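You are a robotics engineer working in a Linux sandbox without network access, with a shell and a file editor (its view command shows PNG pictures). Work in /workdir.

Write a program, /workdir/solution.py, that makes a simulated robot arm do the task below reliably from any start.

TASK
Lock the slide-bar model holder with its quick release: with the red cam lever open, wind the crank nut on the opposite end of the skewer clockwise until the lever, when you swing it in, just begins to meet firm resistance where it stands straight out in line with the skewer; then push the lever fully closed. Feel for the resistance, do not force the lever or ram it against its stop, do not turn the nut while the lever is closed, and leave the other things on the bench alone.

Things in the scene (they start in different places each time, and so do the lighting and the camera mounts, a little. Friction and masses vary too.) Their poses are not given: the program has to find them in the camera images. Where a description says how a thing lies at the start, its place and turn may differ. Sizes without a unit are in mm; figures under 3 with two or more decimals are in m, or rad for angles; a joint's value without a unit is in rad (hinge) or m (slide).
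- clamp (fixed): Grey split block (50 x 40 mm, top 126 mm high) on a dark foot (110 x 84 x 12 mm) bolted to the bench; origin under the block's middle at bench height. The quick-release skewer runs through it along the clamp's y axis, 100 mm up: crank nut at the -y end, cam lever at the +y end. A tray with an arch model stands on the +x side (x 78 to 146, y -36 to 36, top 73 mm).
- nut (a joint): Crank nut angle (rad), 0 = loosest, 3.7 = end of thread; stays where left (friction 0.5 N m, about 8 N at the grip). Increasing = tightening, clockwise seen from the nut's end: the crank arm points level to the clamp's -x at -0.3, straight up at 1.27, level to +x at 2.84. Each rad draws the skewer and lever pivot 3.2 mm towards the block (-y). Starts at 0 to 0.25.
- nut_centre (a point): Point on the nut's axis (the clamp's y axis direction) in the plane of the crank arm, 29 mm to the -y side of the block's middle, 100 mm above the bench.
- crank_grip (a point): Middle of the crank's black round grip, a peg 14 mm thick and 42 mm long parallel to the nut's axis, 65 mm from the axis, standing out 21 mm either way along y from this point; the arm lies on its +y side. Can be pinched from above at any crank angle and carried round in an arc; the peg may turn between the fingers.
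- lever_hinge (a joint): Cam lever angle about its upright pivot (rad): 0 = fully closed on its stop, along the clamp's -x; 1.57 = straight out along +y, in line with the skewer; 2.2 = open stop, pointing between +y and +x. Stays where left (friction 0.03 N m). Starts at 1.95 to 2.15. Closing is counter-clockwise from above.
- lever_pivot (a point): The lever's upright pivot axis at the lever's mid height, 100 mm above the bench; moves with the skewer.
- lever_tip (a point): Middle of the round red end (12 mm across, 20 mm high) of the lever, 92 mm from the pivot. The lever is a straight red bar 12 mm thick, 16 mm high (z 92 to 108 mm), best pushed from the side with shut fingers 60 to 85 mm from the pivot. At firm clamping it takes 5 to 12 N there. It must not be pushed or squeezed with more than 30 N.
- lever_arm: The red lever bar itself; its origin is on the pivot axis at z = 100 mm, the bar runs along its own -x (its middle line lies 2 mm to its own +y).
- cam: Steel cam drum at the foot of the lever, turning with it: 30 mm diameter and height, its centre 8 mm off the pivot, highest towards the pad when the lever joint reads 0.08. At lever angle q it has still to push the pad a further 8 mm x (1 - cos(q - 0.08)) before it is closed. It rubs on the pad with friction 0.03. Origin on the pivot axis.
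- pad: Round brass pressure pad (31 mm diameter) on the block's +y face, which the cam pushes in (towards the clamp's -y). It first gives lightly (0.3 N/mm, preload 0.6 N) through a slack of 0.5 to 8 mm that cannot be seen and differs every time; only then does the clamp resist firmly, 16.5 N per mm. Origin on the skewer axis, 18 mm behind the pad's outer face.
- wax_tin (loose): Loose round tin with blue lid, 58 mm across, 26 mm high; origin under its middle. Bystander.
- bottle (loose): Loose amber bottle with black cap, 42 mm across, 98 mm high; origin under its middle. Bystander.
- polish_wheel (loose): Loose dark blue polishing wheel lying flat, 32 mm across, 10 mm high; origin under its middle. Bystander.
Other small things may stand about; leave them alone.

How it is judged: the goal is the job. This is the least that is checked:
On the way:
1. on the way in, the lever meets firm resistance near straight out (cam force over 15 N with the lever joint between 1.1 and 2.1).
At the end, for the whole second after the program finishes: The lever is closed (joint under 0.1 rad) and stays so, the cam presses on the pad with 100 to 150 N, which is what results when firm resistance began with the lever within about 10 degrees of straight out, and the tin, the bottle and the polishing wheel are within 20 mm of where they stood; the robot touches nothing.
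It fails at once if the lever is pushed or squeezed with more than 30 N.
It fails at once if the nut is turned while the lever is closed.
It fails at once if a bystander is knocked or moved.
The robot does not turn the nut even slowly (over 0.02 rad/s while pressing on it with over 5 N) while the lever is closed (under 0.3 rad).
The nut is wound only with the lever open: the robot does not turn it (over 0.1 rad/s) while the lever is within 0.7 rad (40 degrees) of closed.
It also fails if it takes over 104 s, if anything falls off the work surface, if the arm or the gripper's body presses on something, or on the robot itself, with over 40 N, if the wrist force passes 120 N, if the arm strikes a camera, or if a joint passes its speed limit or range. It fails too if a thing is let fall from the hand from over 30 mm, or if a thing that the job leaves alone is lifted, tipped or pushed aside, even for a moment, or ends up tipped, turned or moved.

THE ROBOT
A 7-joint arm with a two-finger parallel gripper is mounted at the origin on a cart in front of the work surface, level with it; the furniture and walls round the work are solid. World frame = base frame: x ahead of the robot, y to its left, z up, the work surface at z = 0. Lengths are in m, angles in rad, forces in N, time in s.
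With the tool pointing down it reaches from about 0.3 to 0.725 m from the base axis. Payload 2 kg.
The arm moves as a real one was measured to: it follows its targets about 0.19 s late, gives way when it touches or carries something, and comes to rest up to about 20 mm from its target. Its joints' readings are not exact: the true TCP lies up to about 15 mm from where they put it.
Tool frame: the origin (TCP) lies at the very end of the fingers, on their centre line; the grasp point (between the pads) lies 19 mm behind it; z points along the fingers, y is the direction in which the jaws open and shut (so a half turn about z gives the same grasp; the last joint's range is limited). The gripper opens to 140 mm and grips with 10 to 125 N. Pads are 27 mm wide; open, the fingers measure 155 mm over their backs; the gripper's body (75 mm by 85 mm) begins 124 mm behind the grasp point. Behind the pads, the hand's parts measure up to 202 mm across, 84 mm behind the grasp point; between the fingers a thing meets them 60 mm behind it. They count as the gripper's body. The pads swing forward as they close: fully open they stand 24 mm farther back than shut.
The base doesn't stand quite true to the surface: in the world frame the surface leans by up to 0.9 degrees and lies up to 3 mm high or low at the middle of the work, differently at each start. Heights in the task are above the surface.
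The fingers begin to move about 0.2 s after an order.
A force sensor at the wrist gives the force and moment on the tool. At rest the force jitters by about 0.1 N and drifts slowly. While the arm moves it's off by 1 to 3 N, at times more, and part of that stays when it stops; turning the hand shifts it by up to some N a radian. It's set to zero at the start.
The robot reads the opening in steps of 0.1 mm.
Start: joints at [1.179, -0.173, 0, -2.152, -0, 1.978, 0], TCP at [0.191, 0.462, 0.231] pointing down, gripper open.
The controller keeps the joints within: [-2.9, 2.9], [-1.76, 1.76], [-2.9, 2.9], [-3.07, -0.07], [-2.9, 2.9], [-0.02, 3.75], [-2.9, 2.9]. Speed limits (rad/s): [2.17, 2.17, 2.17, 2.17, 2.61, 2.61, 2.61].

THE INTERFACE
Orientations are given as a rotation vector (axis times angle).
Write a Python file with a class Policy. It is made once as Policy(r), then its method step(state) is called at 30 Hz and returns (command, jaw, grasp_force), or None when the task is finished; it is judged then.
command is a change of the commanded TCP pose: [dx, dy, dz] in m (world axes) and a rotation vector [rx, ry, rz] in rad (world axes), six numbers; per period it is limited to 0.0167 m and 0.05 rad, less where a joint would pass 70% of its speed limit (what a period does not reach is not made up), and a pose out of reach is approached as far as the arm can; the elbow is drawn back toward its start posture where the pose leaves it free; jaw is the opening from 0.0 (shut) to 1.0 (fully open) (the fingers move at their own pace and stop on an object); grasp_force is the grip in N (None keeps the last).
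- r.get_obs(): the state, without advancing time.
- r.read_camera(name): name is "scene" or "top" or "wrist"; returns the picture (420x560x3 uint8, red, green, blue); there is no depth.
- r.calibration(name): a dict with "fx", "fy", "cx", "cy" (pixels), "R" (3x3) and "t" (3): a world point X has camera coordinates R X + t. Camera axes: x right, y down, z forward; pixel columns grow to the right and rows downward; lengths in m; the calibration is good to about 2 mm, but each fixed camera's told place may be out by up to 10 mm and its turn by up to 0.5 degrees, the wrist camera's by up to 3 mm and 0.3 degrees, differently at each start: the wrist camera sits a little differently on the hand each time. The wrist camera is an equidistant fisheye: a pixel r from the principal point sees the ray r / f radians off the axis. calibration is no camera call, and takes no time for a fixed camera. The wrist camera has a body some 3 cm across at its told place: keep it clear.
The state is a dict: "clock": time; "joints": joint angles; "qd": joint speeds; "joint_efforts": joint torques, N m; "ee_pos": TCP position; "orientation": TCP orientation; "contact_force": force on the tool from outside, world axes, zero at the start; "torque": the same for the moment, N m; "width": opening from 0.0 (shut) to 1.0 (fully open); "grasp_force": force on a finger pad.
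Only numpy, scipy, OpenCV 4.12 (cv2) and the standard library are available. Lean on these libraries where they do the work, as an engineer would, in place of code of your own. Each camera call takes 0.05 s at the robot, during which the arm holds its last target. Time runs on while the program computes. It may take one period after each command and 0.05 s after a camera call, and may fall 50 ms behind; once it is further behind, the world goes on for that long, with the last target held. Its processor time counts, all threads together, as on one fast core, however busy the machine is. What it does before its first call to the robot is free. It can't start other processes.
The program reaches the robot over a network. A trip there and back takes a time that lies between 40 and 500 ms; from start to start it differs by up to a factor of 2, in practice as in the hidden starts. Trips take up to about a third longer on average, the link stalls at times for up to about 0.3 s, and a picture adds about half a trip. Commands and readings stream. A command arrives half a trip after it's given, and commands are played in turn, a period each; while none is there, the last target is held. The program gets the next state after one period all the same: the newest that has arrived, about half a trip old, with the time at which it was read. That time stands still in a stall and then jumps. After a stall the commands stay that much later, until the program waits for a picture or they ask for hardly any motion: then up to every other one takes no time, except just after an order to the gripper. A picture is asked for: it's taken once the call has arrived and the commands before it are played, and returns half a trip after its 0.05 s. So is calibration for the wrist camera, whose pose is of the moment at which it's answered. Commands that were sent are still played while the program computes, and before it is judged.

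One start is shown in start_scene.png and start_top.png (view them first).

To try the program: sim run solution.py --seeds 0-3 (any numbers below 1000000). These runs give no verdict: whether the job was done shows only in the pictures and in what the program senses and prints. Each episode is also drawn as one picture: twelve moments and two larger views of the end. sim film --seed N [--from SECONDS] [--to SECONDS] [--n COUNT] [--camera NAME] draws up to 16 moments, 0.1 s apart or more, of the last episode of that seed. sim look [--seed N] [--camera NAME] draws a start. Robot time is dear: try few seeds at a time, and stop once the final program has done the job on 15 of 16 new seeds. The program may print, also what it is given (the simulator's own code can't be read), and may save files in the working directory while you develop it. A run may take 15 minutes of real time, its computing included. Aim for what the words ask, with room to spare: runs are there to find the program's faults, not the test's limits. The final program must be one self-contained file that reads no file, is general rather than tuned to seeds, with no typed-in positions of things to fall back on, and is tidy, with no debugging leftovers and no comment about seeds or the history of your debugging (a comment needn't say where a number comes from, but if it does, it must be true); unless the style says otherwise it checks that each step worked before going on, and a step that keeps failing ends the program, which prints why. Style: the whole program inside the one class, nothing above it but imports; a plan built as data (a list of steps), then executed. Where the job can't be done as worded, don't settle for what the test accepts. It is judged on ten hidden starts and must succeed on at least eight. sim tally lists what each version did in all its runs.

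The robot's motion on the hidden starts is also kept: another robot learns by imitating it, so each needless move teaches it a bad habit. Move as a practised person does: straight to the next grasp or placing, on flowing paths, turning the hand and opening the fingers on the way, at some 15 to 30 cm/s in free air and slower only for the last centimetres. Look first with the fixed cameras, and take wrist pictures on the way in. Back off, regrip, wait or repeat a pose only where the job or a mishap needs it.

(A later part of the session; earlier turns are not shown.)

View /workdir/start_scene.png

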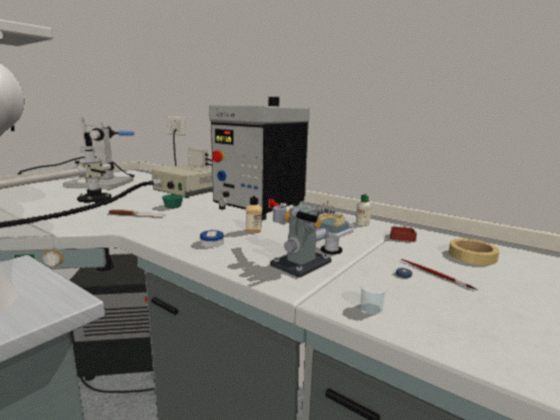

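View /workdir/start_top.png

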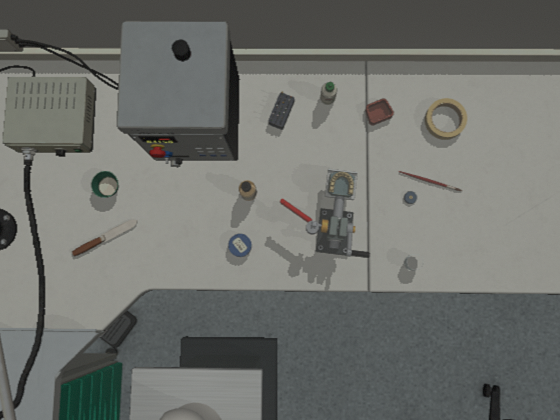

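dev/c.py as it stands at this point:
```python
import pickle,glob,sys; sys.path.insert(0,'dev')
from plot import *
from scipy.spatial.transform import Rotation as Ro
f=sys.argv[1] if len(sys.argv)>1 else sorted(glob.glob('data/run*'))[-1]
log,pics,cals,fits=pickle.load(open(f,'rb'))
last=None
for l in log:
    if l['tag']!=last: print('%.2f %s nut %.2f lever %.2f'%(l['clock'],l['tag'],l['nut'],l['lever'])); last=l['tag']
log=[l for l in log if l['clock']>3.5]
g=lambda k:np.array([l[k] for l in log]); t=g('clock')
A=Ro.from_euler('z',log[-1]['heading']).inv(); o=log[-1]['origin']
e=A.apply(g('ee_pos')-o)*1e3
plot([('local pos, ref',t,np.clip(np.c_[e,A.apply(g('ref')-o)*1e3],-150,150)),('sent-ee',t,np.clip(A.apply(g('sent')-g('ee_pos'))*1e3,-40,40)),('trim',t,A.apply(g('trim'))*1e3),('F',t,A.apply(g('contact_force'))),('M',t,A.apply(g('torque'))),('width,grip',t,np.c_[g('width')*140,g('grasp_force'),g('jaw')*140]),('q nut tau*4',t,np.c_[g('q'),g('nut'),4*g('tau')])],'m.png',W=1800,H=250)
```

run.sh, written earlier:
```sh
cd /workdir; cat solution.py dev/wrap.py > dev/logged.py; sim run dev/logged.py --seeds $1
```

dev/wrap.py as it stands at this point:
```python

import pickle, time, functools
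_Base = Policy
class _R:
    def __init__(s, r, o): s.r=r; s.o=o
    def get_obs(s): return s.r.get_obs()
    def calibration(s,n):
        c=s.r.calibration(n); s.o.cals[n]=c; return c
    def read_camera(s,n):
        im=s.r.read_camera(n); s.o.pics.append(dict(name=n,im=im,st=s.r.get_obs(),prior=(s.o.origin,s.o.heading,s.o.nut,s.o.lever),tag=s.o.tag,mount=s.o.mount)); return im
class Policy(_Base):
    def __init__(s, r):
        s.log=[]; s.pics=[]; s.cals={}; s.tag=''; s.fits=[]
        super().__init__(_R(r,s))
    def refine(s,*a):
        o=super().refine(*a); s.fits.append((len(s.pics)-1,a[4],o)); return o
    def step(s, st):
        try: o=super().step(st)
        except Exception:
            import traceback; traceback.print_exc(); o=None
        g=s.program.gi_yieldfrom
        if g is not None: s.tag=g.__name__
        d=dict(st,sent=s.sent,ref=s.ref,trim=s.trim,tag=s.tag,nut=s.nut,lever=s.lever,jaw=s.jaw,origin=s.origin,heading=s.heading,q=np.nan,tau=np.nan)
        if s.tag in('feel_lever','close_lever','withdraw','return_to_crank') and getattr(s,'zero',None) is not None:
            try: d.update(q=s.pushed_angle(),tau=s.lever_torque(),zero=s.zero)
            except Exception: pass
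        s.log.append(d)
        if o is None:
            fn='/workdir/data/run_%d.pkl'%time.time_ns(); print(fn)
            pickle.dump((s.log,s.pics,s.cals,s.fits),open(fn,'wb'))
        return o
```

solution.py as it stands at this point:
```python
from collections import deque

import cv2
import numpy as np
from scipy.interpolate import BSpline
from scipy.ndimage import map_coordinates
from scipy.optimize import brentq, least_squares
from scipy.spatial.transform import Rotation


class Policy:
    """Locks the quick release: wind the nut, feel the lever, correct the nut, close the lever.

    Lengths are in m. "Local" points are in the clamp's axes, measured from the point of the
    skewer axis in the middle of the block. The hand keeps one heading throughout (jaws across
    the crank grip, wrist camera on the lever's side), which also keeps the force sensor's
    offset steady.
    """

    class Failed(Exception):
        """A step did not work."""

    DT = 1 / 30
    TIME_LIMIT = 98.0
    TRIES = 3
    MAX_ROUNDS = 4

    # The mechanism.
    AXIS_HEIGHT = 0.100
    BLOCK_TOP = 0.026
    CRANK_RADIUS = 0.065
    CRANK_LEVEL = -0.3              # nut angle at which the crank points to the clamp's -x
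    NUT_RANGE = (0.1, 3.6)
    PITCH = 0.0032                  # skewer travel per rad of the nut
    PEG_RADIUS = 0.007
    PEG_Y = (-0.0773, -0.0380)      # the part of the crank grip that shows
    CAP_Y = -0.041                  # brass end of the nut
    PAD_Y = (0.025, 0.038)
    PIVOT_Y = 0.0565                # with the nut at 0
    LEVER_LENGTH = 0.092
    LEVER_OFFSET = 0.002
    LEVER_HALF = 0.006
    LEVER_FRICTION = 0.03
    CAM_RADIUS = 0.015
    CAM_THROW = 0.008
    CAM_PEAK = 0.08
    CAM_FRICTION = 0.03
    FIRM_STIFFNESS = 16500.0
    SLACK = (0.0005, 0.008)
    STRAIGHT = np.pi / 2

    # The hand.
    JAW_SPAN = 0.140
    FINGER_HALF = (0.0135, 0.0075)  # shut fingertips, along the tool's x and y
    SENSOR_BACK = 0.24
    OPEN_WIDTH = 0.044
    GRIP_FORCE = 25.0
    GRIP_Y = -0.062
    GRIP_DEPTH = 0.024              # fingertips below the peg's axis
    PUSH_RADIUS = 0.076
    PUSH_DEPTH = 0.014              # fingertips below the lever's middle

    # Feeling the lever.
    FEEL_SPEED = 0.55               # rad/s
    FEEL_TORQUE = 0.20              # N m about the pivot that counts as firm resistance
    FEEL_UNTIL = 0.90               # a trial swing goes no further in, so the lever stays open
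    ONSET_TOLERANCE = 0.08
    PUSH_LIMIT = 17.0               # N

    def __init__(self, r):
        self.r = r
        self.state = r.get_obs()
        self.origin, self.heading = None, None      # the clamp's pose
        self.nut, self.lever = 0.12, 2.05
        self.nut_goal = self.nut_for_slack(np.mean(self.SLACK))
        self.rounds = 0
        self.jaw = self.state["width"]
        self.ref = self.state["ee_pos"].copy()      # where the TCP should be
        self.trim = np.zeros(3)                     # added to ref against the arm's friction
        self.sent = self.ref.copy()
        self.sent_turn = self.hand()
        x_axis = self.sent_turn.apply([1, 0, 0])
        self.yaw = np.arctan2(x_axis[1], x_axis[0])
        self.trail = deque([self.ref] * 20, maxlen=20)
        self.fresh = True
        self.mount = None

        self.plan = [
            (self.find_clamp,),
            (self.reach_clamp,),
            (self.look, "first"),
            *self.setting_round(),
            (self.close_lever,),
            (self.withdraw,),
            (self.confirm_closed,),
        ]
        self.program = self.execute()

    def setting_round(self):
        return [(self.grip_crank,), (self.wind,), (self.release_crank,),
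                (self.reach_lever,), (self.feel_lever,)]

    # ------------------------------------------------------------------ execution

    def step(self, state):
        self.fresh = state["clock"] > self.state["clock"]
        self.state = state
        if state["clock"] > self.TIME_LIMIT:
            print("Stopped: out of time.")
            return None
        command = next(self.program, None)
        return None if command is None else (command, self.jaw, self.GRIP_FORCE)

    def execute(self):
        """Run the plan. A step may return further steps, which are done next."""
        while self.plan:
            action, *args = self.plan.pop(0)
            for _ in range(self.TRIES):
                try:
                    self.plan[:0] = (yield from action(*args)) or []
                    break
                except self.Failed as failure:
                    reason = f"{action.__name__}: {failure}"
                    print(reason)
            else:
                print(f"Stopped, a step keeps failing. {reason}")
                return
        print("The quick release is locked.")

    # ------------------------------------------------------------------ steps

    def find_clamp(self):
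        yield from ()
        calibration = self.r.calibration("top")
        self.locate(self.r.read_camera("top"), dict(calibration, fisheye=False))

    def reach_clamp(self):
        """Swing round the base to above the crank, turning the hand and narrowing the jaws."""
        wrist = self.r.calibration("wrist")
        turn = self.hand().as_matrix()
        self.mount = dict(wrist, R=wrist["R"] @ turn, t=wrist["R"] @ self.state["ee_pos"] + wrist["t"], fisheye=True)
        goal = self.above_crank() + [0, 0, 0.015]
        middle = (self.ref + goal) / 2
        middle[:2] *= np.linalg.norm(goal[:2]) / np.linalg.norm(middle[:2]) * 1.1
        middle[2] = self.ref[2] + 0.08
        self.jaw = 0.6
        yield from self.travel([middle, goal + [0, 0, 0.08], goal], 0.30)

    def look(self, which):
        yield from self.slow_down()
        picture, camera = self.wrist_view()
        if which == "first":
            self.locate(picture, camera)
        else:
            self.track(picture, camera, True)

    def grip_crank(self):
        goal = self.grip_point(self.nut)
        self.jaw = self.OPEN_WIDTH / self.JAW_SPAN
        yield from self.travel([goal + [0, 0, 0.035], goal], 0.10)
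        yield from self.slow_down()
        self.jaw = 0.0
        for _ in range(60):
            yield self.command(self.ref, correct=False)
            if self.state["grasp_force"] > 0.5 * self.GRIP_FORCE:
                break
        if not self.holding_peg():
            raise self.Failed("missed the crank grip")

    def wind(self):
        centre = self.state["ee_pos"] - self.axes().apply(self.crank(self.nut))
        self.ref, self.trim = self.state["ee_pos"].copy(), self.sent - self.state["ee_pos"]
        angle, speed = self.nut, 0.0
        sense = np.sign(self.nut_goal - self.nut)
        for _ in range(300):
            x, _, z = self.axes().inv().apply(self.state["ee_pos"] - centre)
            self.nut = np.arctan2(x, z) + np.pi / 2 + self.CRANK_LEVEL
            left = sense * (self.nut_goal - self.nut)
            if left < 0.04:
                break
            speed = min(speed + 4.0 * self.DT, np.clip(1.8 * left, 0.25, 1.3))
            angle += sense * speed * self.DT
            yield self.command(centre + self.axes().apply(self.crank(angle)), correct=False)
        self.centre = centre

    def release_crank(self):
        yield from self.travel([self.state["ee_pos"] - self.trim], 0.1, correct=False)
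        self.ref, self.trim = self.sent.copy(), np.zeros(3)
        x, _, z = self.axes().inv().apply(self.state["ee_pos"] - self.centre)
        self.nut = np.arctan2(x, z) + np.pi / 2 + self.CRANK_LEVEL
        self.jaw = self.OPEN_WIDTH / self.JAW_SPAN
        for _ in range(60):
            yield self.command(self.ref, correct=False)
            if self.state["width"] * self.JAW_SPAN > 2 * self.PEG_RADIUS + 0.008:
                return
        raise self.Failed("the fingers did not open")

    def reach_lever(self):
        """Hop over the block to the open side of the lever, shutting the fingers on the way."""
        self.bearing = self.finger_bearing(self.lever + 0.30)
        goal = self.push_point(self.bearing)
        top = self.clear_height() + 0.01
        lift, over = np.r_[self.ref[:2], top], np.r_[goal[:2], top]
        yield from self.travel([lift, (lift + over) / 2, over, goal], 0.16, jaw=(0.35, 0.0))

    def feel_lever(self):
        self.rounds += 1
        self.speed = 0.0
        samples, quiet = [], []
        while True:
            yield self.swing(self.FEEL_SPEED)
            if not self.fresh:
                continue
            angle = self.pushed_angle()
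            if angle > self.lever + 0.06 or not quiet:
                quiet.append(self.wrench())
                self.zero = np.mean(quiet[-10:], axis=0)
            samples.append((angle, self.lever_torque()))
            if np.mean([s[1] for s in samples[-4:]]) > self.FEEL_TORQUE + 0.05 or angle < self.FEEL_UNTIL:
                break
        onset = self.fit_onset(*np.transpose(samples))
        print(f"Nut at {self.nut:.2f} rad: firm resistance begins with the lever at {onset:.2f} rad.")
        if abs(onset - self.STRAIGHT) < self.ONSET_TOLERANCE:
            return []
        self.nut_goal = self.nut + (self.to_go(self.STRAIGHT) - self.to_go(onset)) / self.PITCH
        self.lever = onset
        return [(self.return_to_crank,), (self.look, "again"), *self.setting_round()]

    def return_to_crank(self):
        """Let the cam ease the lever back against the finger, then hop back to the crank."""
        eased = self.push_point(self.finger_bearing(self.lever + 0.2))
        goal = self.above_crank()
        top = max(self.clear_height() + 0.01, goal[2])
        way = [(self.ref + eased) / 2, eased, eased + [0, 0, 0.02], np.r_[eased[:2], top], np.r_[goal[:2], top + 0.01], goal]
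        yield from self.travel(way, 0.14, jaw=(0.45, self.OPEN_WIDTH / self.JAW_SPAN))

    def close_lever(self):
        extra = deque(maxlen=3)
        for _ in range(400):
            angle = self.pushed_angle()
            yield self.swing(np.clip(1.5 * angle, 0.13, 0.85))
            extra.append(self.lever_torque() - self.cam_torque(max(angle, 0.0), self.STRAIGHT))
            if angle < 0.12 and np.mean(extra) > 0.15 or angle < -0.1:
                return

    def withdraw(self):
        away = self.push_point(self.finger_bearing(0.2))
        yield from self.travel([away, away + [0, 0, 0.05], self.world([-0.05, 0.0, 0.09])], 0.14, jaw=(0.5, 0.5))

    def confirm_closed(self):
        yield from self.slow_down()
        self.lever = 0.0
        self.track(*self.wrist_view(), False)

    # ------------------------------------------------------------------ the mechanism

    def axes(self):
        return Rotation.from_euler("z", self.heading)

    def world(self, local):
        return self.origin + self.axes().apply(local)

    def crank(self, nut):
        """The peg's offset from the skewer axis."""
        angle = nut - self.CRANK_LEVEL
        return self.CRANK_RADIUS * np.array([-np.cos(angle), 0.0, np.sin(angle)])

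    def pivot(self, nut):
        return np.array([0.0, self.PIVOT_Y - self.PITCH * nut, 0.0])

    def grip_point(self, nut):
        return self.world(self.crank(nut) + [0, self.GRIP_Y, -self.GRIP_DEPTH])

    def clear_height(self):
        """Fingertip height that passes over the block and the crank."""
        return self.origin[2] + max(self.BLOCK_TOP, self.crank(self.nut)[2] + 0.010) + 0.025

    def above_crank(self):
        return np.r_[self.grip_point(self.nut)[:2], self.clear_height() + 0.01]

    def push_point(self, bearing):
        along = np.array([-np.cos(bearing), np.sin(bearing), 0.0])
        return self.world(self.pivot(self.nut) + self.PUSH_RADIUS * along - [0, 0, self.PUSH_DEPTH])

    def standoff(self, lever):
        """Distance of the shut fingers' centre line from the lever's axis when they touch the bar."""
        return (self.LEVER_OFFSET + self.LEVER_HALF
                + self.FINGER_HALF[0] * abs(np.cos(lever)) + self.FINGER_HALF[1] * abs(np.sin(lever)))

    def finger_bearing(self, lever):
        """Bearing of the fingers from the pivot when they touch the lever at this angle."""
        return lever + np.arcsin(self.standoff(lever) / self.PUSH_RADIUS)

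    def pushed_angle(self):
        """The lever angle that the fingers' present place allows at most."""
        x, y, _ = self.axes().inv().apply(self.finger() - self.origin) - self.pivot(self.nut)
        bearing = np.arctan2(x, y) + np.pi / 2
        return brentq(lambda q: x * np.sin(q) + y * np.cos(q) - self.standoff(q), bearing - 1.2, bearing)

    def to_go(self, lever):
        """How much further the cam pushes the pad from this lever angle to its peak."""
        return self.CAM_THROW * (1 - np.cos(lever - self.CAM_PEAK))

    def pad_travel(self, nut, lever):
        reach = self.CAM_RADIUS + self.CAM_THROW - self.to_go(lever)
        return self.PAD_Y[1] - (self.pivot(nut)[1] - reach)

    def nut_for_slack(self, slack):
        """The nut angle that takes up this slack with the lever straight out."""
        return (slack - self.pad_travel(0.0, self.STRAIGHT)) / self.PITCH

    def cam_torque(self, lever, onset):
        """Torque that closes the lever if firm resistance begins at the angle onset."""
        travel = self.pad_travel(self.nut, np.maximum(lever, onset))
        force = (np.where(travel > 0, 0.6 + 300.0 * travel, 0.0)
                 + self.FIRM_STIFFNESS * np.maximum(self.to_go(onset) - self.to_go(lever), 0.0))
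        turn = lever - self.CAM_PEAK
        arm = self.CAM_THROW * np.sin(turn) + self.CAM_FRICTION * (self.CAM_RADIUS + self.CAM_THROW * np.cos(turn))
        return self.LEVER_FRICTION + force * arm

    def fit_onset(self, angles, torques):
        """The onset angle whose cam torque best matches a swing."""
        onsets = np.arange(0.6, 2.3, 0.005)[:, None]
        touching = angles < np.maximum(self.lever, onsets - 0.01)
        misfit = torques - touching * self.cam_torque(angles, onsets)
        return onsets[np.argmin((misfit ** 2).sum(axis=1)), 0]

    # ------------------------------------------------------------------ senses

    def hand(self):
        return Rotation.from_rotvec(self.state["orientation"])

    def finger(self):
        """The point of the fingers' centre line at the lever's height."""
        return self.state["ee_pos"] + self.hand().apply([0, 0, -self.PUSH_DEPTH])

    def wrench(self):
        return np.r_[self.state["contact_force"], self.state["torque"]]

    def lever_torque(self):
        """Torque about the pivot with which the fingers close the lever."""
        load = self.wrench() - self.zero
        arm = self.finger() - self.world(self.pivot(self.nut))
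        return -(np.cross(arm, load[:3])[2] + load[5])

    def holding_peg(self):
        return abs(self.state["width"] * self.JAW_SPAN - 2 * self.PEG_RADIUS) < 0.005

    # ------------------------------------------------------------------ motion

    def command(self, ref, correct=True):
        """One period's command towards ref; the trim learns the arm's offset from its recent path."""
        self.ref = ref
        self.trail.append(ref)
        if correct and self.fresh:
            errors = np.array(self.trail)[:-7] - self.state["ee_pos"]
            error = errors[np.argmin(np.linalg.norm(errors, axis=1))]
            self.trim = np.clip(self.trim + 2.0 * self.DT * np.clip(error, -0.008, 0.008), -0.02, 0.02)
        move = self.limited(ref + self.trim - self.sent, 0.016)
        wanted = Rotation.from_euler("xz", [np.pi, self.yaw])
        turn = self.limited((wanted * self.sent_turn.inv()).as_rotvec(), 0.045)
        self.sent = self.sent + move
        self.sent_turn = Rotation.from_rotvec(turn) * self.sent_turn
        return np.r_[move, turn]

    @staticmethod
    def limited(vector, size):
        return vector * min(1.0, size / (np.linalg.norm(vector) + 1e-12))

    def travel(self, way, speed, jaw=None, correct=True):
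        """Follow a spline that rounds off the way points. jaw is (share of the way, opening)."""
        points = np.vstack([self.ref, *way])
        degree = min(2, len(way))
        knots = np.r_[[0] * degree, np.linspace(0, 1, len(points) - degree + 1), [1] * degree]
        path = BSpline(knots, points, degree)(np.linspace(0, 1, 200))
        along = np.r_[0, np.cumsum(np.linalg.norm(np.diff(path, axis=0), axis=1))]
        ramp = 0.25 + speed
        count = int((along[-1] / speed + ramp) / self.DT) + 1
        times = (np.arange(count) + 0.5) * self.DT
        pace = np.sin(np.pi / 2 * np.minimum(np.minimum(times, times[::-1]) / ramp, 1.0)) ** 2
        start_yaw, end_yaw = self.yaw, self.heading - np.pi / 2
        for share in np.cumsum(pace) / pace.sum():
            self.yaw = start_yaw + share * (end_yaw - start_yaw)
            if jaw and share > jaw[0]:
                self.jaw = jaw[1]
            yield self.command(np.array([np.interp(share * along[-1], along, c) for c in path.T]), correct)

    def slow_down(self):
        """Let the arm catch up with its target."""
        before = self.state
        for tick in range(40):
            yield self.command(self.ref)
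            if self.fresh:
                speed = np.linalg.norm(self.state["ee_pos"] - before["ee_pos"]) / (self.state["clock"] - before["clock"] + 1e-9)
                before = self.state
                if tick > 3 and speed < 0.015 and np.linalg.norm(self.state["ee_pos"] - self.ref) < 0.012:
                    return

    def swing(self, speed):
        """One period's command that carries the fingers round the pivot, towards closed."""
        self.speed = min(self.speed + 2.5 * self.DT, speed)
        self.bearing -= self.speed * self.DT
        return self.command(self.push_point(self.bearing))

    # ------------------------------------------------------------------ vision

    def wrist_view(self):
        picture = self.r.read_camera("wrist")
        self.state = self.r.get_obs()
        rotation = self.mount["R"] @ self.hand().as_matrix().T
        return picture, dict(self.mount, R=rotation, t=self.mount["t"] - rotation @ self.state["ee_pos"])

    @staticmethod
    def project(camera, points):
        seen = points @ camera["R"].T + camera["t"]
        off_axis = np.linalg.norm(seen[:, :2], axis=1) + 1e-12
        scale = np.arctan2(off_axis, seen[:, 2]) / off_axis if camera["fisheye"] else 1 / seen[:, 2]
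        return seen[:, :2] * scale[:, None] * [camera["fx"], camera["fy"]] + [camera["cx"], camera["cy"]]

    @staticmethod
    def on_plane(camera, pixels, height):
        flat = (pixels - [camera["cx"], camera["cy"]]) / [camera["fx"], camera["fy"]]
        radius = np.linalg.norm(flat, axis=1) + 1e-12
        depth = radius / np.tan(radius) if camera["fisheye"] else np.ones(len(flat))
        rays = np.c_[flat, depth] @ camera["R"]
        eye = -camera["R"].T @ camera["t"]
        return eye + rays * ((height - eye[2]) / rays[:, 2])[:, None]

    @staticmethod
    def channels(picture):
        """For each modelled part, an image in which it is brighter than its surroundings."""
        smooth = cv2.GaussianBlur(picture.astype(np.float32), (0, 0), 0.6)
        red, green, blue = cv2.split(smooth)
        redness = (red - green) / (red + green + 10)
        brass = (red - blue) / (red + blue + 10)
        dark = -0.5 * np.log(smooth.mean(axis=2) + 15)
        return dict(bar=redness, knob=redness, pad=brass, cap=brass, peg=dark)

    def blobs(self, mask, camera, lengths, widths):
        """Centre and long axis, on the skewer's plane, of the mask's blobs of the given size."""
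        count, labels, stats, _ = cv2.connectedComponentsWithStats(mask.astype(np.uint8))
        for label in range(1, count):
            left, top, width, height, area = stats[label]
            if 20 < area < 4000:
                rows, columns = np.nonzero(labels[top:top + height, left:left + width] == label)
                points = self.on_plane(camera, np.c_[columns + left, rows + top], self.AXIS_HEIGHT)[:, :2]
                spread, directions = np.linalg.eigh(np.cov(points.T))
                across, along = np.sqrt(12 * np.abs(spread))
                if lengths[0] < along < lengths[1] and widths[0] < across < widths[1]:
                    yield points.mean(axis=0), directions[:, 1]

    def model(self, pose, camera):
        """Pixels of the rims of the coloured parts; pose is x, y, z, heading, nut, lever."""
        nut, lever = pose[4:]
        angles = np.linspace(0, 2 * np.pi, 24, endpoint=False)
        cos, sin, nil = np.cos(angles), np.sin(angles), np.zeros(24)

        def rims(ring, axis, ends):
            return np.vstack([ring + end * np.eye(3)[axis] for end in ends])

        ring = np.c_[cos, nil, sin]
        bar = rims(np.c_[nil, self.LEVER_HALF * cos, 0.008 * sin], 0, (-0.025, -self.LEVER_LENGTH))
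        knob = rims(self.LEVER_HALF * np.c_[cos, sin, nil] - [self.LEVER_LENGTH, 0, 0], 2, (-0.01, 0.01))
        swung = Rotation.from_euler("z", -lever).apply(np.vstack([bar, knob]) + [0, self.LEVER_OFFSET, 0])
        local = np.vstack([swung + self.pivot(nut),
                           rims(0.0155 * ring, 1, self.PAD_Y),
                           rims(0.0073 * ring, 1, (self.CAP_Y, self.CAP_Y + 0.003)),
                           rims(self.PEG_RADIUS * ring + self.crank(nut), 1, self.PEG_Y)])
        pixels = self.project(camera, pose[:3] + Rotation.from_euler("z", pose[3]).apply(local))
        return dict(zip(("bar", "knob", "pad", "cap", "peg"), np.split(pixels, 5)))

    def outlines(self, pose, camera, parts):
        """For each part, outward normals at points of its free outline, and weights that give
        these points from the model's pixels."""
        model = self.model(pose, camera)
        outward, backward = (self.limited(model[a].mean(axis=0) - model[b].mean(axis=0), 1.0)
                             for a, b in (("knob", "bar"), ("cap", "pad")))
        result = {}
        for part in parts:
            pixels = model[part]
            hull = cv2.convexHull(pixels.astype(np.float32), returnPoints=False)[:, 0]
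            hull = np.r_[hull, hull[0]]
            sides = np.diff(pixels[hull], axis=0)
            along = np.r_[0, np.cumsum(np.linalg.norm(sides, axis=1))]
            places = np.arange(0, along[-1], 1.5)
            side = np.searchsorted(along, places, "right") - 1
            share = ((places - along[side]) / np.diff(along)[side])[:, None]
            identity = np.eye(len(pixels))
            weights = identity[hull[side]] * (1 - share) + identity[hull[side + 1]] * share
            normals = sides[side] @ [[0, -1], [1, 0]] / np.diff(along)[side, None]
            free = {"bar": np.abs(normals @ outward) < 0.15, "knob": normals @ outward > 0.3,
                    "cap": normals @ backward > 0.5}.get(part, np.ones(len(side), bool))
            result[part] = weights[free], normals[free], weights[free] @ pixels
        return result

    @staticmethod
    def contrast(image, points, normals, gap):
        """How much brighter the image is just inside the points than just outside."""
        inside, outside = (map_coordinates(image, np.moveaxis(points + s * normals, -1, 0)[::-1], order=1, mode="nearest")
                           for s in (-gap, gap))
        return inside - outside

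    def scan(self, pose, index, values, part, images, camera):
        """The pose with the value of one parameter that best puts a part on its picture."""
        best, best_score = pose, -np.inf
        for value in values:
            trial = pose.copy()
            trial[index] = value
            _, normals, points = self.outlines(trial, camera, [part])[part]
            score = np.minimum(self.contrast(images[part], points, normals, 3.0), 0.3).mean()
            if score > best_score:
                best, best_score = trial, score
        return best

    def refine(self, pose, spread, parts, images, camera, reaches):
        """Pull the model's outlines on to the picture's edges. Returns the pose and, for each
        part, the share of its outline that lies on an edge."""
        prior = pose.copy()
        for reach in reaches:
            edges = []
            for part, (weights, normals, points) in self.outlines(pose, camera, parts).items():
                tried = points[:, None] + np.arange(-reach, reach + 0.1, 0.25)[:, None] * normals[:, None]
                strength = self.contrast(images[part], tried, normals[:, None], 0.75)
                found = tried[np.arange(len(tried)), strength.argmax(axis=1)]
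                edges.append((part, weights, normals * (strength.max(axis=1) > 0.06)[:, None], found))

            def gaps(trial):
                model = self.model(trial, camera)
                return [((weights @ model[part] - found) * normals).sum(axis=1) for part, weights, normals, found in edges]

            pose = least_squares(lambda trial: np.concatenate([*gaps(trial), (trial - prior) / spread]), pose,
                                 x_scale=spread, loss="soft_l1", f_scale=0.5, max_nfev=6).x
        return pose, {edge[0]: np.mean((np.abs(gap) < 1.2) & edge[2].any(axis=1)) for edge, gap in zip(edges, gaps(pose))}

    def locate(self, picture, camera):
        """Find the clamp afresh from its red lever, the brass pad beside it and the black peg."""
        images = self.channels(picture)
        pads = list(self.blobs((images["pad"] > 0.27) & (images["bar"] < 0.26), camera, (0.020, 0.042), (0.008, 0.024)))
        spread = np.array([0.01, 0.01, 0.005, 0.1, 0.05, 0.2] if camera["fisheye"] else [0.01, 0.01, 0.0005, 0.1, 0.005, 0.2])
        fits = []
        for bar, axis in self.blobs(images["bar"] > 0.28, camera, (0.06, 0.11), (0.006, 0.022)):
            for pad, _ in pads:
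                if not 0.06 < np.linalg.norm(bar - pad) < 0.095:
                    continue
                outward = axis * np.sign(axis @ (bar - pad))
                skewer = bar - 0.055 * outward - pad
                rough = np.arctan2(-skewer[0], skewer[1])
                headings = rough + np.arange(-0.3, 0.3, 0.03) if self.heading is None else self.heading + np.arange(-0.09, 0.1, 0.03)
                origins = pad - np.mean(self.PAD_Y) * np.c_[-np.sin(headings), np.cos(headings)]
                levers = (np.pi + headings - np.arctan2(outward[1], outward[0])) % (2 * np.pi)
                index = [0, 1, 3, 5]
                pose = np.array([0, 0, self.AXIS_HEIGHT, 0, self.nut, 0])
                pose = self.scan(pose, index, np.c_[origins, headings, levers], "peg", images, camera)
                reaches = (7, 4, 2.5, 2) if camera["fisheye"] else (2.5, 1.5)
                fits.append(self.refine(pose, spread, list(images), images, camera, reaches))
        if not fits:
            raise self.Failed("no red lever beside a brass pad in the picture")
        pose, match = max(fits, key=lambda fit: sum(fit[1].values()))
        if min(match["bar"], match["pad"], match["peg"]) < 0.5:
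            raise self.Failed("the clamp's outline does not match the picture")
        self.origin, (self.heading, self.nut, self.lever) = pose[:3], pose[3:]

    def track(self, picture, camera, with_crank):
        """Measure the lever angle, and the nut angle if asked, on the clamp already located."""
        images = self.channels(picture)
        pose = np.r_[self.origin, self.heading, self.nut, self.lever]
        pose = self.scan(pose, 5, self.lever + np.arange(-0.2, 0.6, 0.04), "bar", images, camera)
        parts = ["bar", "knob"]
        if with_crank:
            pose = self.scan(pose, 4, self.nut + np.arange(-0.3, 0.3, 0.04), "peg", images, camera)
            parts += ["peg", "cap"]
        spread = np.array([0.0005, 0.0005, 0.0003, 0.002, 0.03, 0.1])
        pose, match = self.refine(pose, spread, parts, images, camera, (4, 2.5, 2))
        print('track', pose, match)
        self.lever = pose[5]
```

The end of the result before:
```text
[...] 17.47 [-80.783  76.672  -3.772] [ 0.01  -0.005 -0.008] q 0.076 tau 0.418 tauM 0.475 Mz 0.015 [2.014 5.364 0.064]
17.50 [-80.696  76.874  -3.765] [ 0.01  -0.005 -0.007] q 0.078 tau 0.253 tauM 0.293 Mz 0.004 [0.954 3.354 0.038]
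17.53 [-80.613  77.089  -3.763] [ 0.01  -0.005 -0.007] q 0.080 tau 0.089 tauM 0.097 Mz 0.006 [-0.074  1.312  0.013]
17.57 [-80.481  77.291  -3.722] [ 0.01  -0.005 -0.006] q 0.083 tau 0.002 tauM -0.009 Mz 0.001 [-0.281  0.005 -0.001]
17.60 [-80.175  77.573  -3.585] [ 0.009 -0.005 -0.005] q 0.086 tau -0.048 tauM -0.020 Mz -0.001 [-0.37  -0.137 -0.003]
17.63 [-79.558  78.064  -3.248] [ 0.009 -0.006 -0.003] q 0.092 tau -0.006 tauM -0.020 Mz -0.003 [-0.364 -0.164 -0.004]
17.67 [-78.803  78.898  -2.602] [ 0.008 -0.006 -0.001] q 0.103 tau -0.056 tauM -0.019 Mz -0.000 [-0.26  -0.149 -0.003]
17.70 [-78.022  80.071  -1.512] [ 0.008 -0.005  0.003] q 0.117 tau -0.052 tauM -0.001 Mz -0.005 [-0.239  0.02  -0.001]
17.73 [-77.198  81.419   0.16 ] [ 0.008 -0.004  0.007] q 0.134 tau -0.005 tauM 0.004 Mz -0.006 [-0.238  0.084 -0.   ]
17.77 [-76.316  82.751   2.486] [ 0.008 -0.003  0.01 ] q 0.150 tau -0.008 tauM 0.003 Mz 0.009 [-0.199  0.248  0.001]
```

```bash
cd /workdir; python3 - <<'E'
s=open('solution.py').read()
def sub(a,b,new):
    global s
    i=s.index(a); j=s.index(b,i); s=s[:i]+new+s[j:]
s=s.replace('SENSOR_BACK = 0.24','SENSOR_BACK = 0.305            # from the force sensor to where the fingers touch the lever').replace('GRIP_FORCE = 25.0','GRIP_FORCE = 20.0')
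sub('    def grip_crank','    def reach_lever','''    def grip_crank(self):
        goal = self.grip_point(self.nut)
        self.jaw = self.OPEN_WIDTH / self.JAW_SPAN
        yield from self.travel([goal + [0, 0, 0.045], goal], 0.12)
        for tick in range(60):
            if tick == 4:
                self.jaw = 0.0
            yield self.command(self.ref, self.path_error() if tick < 8 else None)
            if self.state["grasp_force"] > 0.5 * self.GRIP_FORCE:
                break
        if not self.holding_peg():
            raise self.Failed("missed the crank grip")

    def wind(self):
        """Carry the peg round. The command leads along the tangent by what the arm gives way."""
        centre = self.state["ee_pos"] - self.axes().apply(self.crank(self.nut))
        self.trim = self.sent - self.state["ee_pos"]
        sense = np.sign(self.nut_goal - self.nut)
        lead, speed, underway = 0.0, 0.0, deque([0.0], maxlen=12)
        for _ in range(300):
            x, _, z = self.axes().inv().apply(self.state["ee_pos"] - centre)
            self.nut = np.arctan2(x, z) + np.pi / 2 + self.CRANK_LEVEL
            break
        angle = self.nut
        for _ in range(300):
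            x, _, z = self.axes().inv().apply(self.state["ee_pos"] - centre)
            self.nut = np.arctan2(x, z) + np.pi / 2 + self.CRANK_LEVEL
            if sense * (self.nut_goal - self.nut) < 0.05:
                break
            left = max(sense * (self.nut_goal - angle), 0.0)
            speed = min(speed + 3.0 * self.DT, 1.2, np.sqrt(2 * 1.5 * left))
            angle += sense * min(speed * self.DT, left)
            underway.append(speed * self.DT)
            behind = (sense * (angle - self.nut) - sum(underway)) * self.CRANK_RADIUS
            if lead < 0.012:
                lead += 0.05 * self.DT
            elif self.fresh:
                lead = min(lead + 1.2 * self.DT * (behind if left > 0 else max(behind, 0.008)), 0.045)
            tangent = self.crank(angle + sense * np.pi / 2) / self.CRANK_RADIUS
            yield self.command(centre + self.axes().apply(self.crank(angle) + lead * tangent))
        self.centre = centre

    def release_crank(self):
        self.jaw = self.OPEN_WIDTH / self.JAW_SPAN
        self.trim = np.zeros(3)
        start, rest = self.sent, self.state["ee_pos"]
        for tick in range(60):
            yield self.command(start + (rest - start) * min((tick + 1) / 5, 1.0))
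            if self.state["width"] * self.JAW_SPAN > 2 * self.PEG_RADIUS + 0.003:
                return
            x, _, z = self.axes().inv().apply(self.state["ee_pos"] - self.centre)
            self.nut = np.arctan2(x, z) + np.pi / 2 + self.CRANK_LEVEL
        raise self.Failed("the fingers did not open")

''')
s=s.replace('''        for _ in range(300):
            x, _, z = self.axes().inv().apply(self.state["ee_pos"] - centre)
            self.nut = np.arctan2(x, z) + np.pi / 2 + self.CRANK_LEVEL
            break
''','')
s=s.replace('self.travel([lift, (lift + over) / 2, over, goal], 0.16, jaw=(0.35, 0.0))','self.travel([(self.ref + 2 * lift) / 3, lift + [0, 0, 0.01], over, goal], 0.18, jaw=(0.35, 0.0))')
s=s.replace('top = self.clear_height() + 0.01\n        lift','top = self.clear_height()\n        lift')
s=s.replace('self.lever + 0.30','self.lever + 0.33')
sub('    def close_lever','    def confirm_closed','''    def close_lever(self):
        extra = deque(maxlen=2)
        for _ in range(400):
            angle = self.pushed_angle()
            left = self.bearing - self.finger_bearing(0.0)
            yield self.swing(np.clip(1.8 * (left + 0.02), 0.16, 0.8))
            extra.append(self.lever_torque())
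            if angle < 0.16 and min(extra) > 0.32 or angle < -0.15:
                return

    def withdraw(self):
        away = self.push_point(self.finger_bearing(0.25))
        yield from self.travel([away, away + [0, 0, 0.04], away + [0, 0, 0.10]], 0.15, jaw=(0.5, 0.7))

''')
sub('    def fit_onset','    # ------------------------------------------------------------------ senses','''    def fit_onset(self, angles, torques):
        """The onset angle whose cam torque best matches a swing."""
        firm = torques > 0.12
        if firm.sum() < 2:
            return 0.8
        turn = angles[firm] - self.CAM_PEAK
        arm = self.CAM_THROW * np.sin(turn) + self.CAM_FRICTION * (self.CAM_RADIUS + self.CAM_THROW * np.cos(turn))
        to_go = np.median(self.to_go(angles[firm]) + (torques[firm] - 0.07) / arm / self.FIRM_STIFFNESS)
        return self.CAM_PEAK + np.arccos(1 - to_go / self.CAM_THROW)

''')
sub('    def wrench','    def holding_peg','''    def wrench(self):
        return self.state["torque"]

    def lever_torque(self):
        """Torque about the pivot with which the fingers close the lever."""
        moment = self.state["torque"] - self.zero
        along = self.hand().apply([0, 0, 1])
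        force = np.cross(moment, along) / self.SENSOR_BACK
        arm = self.finger() - self.world(self.pivot(self.nut))
        return moment @ along - np.cross(arm, force)[2]

''')
sub('    def command','        move = self.limited','''    def path_error(self):
        """The way from the TCP to its recent path; it counts for less when the arm moves fast."""
        trail = np.array(self.trail)
        errors = trail[:-7] - self.state["ee_pos"]
        speed = np.linalg.norm(trail[-7] - trail[-13]) / (6 * self.DT)
        return errors[np.argmin(np.linalg.norm(errors, axis=1))] / (1 + (speed / 0.12) ** 2)

    def command(self, ref, error=None):
        """One period's command towards ref; the trim learns from the error, if one is given."""
        self.ref = ref
        self.trail.append(ref)
        if error is not None and self.fresh:
            self.trim = np.clip(self.trim + 2.0 * self.DT * np.clip(error, -0.008, 0.008), -0.02, 0.02)
''')
s=s.replace('def travel(self, way, speed, jaw=None, correct=True)','def travel(self, way, speed, jaw=None)').replace('for c in path.T]), correct)','for c in path.T]), self.path_error())')
s=s.replace('            yield self.command(self.ref)\n','            yield self.command(self.ref, self.path_error())\n')
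s=s.replace('''        return self.command(self.push_point(self.bearing))''','''        tangent = self.axes().apply([np.sin(self.bearing), np.cos(self.bearing), 0.0])
        self.trim = self.trim - 3.0 * self.DT * tangent * (tangent @ self.trim)
        x, y, _ = self.axes().inv().apply(self.state["ee_pos"] - self.origin) - self.pivot(self.nut)
        error = self.push_point(np.arctan2(x, y) + np.pi / 2) - self.state["ee_pos"]
        return self.command(self.push_point(self.bearing), 0.6 * error)''')
s=s.replace('if angle > self.lever + 0.06 or not quiet','if angle > self.lever + 0.1 or not quiet').replace('quiet[-10:]','quiet[-6:]')
s=s.replace('''        self.lever = pose[5]
''','''        self.lever = pose[5]
        if with_crank:
            self.nut = pose[4]
            self.nut_goal = self.nut + (self.to_go(self.STRAIGHT) - self.to_go(self.lever + 0.02)) / self.PITCH
''')
s=s.replace('ONSET_TOLERANCE = 0.08','ONSET_TOLERANCE = 0.07')
open('solution.py','w').write(s)
w=open('dev/wrap.py').read()
w=w.replace("    def step(s, st):","""    def reach_lever(s):
        yield from super().reach_lever()
        if EXTRA:
            yield from s.slow_down(); s.wrist_view()
    def step(s, st):""").replace("_Base = Policy","_Base = Policy\nEXTRA=True")
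open('dev/wrap.py','w').write(w)
E
bash dev/run.sh 0-2; python3 dev/c.py
```

View /workdir/m.png

```text
seed 0: ran (42.33 s, 0.11 s of it while the program computed)
  peaks (forces smoothed over 0.04 s; joint_speed as a share of its limit): {'wrist_N': 17.59, 'joint_speed': 0.23}
  printed:
    Nut at 2.35 rad: firm resistance begins with the lever at 1.45 rad.
    track [ 0.43263645 -0.32596672  0.09984402 -0.19950619  2.40017881  1.36923841] {'bar': np.float64(1.0), 'knob': np.float64(0.2727272727272727), 'peg': np.float64(1.0), 'cap': np.float64(0.9090909090909091)}
    Nut at 2.83 rad: firm resistance begins with the lever at 1.48 rad.
    track [ 0.43282143 -0.32542191  0.09979129 -0.19590882  2.78278081  1.53472046] {'bar': np.float64(1.0), 'knob': np.float64(0.23529411764705882), 'peg': np.float64(0.9873417721518988), 'cap': np.float64(1.0)}
    Nut at 2.78 rad: firm resistance begins with the lever at 1.60 rad.
    track [ 0.4346823  -0.32713042  0.09979331 -0.19962503  2.78597706  0.01203584] {'bar': np.float64(0.7931034482758621), 'knob': np.float64(1.0)}
    The quick release is locked.
    /workdir/data/run_1799226401427951650.pkl
seed 1: ran (19.07 s, 0.05 s of it while the program computed)
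  peaks (forces smoothed over 0.04 s; joint_speed as a share of its limit): {'wrist_N': 22.97, 'joint_speed': 0.26}
  printed:
    Nut at 2.38 rad: firm resistance begins with the lever at 1.51 rad.
    track [ 0.4807769  -0.2050554   0.09823145 -0.21821641  2.38801116  0.01183585] {'bar': np.float64(0.7954545454545454), 'knob': np.float64(1.0)}
    The quick release is locked.
    /workdir/data/run_1799226366503261669.pkl
seed 2: ran (32.02 s)
  peaks (forces smoothed over 0.04 s; joint_speed as a share of its limit): {'wrist_N': 16.36, 'joint_speed': 0.21}
  printed:
    Nut at 2.35 rad: firm resistance begins with the lever at 1.65 rad.
    track [ 0.50157085 -0.3376782   0.0968104  -0.51256969  2.41470086  1.62272099] {'bar': np.float64(1.0), 'knob': np.float64(0.2727272727272727), 'peg': np.float64(0.9878048780487805), 'cap': np.float64(1.0)}
    Nut at 2.26 rad: firm resistance begins with the lever at 1.60 rad.
    track [ 0.50270188 -0.34021157  0.0969838  -0.5115137   2.26296389  0.01615988] {'bar': np.float64(0.8636363636363636), 'knob': np.float64(0.9333333333333333)}
    The quick release is locked.
    /workdir/data/run_1799226384756022888.pkl
seed 0 drawn, picture: /workdir/pics/film_8_0.png
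seed 1 drawn, picture: /workdir/pics/film_8_1.png
seed 2 drawn, picture: /workdir/pics/film_8_2.png
3 run
0.00 reach_clamp nut 0.12 lever 2.13
4.15 look nut 0.12 lever 2.13
4.65 grip_crank nut 0.08 lever 2.15
6.63 wind nut 0.08 lever 2.15
8.83 release_crank nut 2.19 lever 2.15
9.20 reach_lever nut 2.35 lever 2.15
11.33 feel_lever nut 2.35 lever 2.15
14.58 return_to_crank nut 2.35 lever 1.45
17.18 look nut 2.35 lever 1.45
17.55 grip_crank nut 2.40 lever 1.37
19.48 wind nut 2.40 lever 1.37
21.28 release_crank nut 2.80 lever 1.37
21.65 reach_lever nut 2.83 lever 1.37
24.02 feel_lever nut 2.83 lever 1.37
25.79 return_to_crank nut 2.83 lever 1.48
28.32 look nut 2.83 lever 1.48
28.93 grip_crank nut 2.78 lever 1.53
31.24 release_crank nut 2.78 lever 1.53
31.77 reach_lever nut 2.78 lever 1.53
34.24 feel_lever nut 2.78 lever 1.53
36.18 close_lever nut 2.78 lever 1.53
39.12 withdraw nut 2.78 lever 1.53
40.35 confirm_closed nut 2.78 lever 1.53
```

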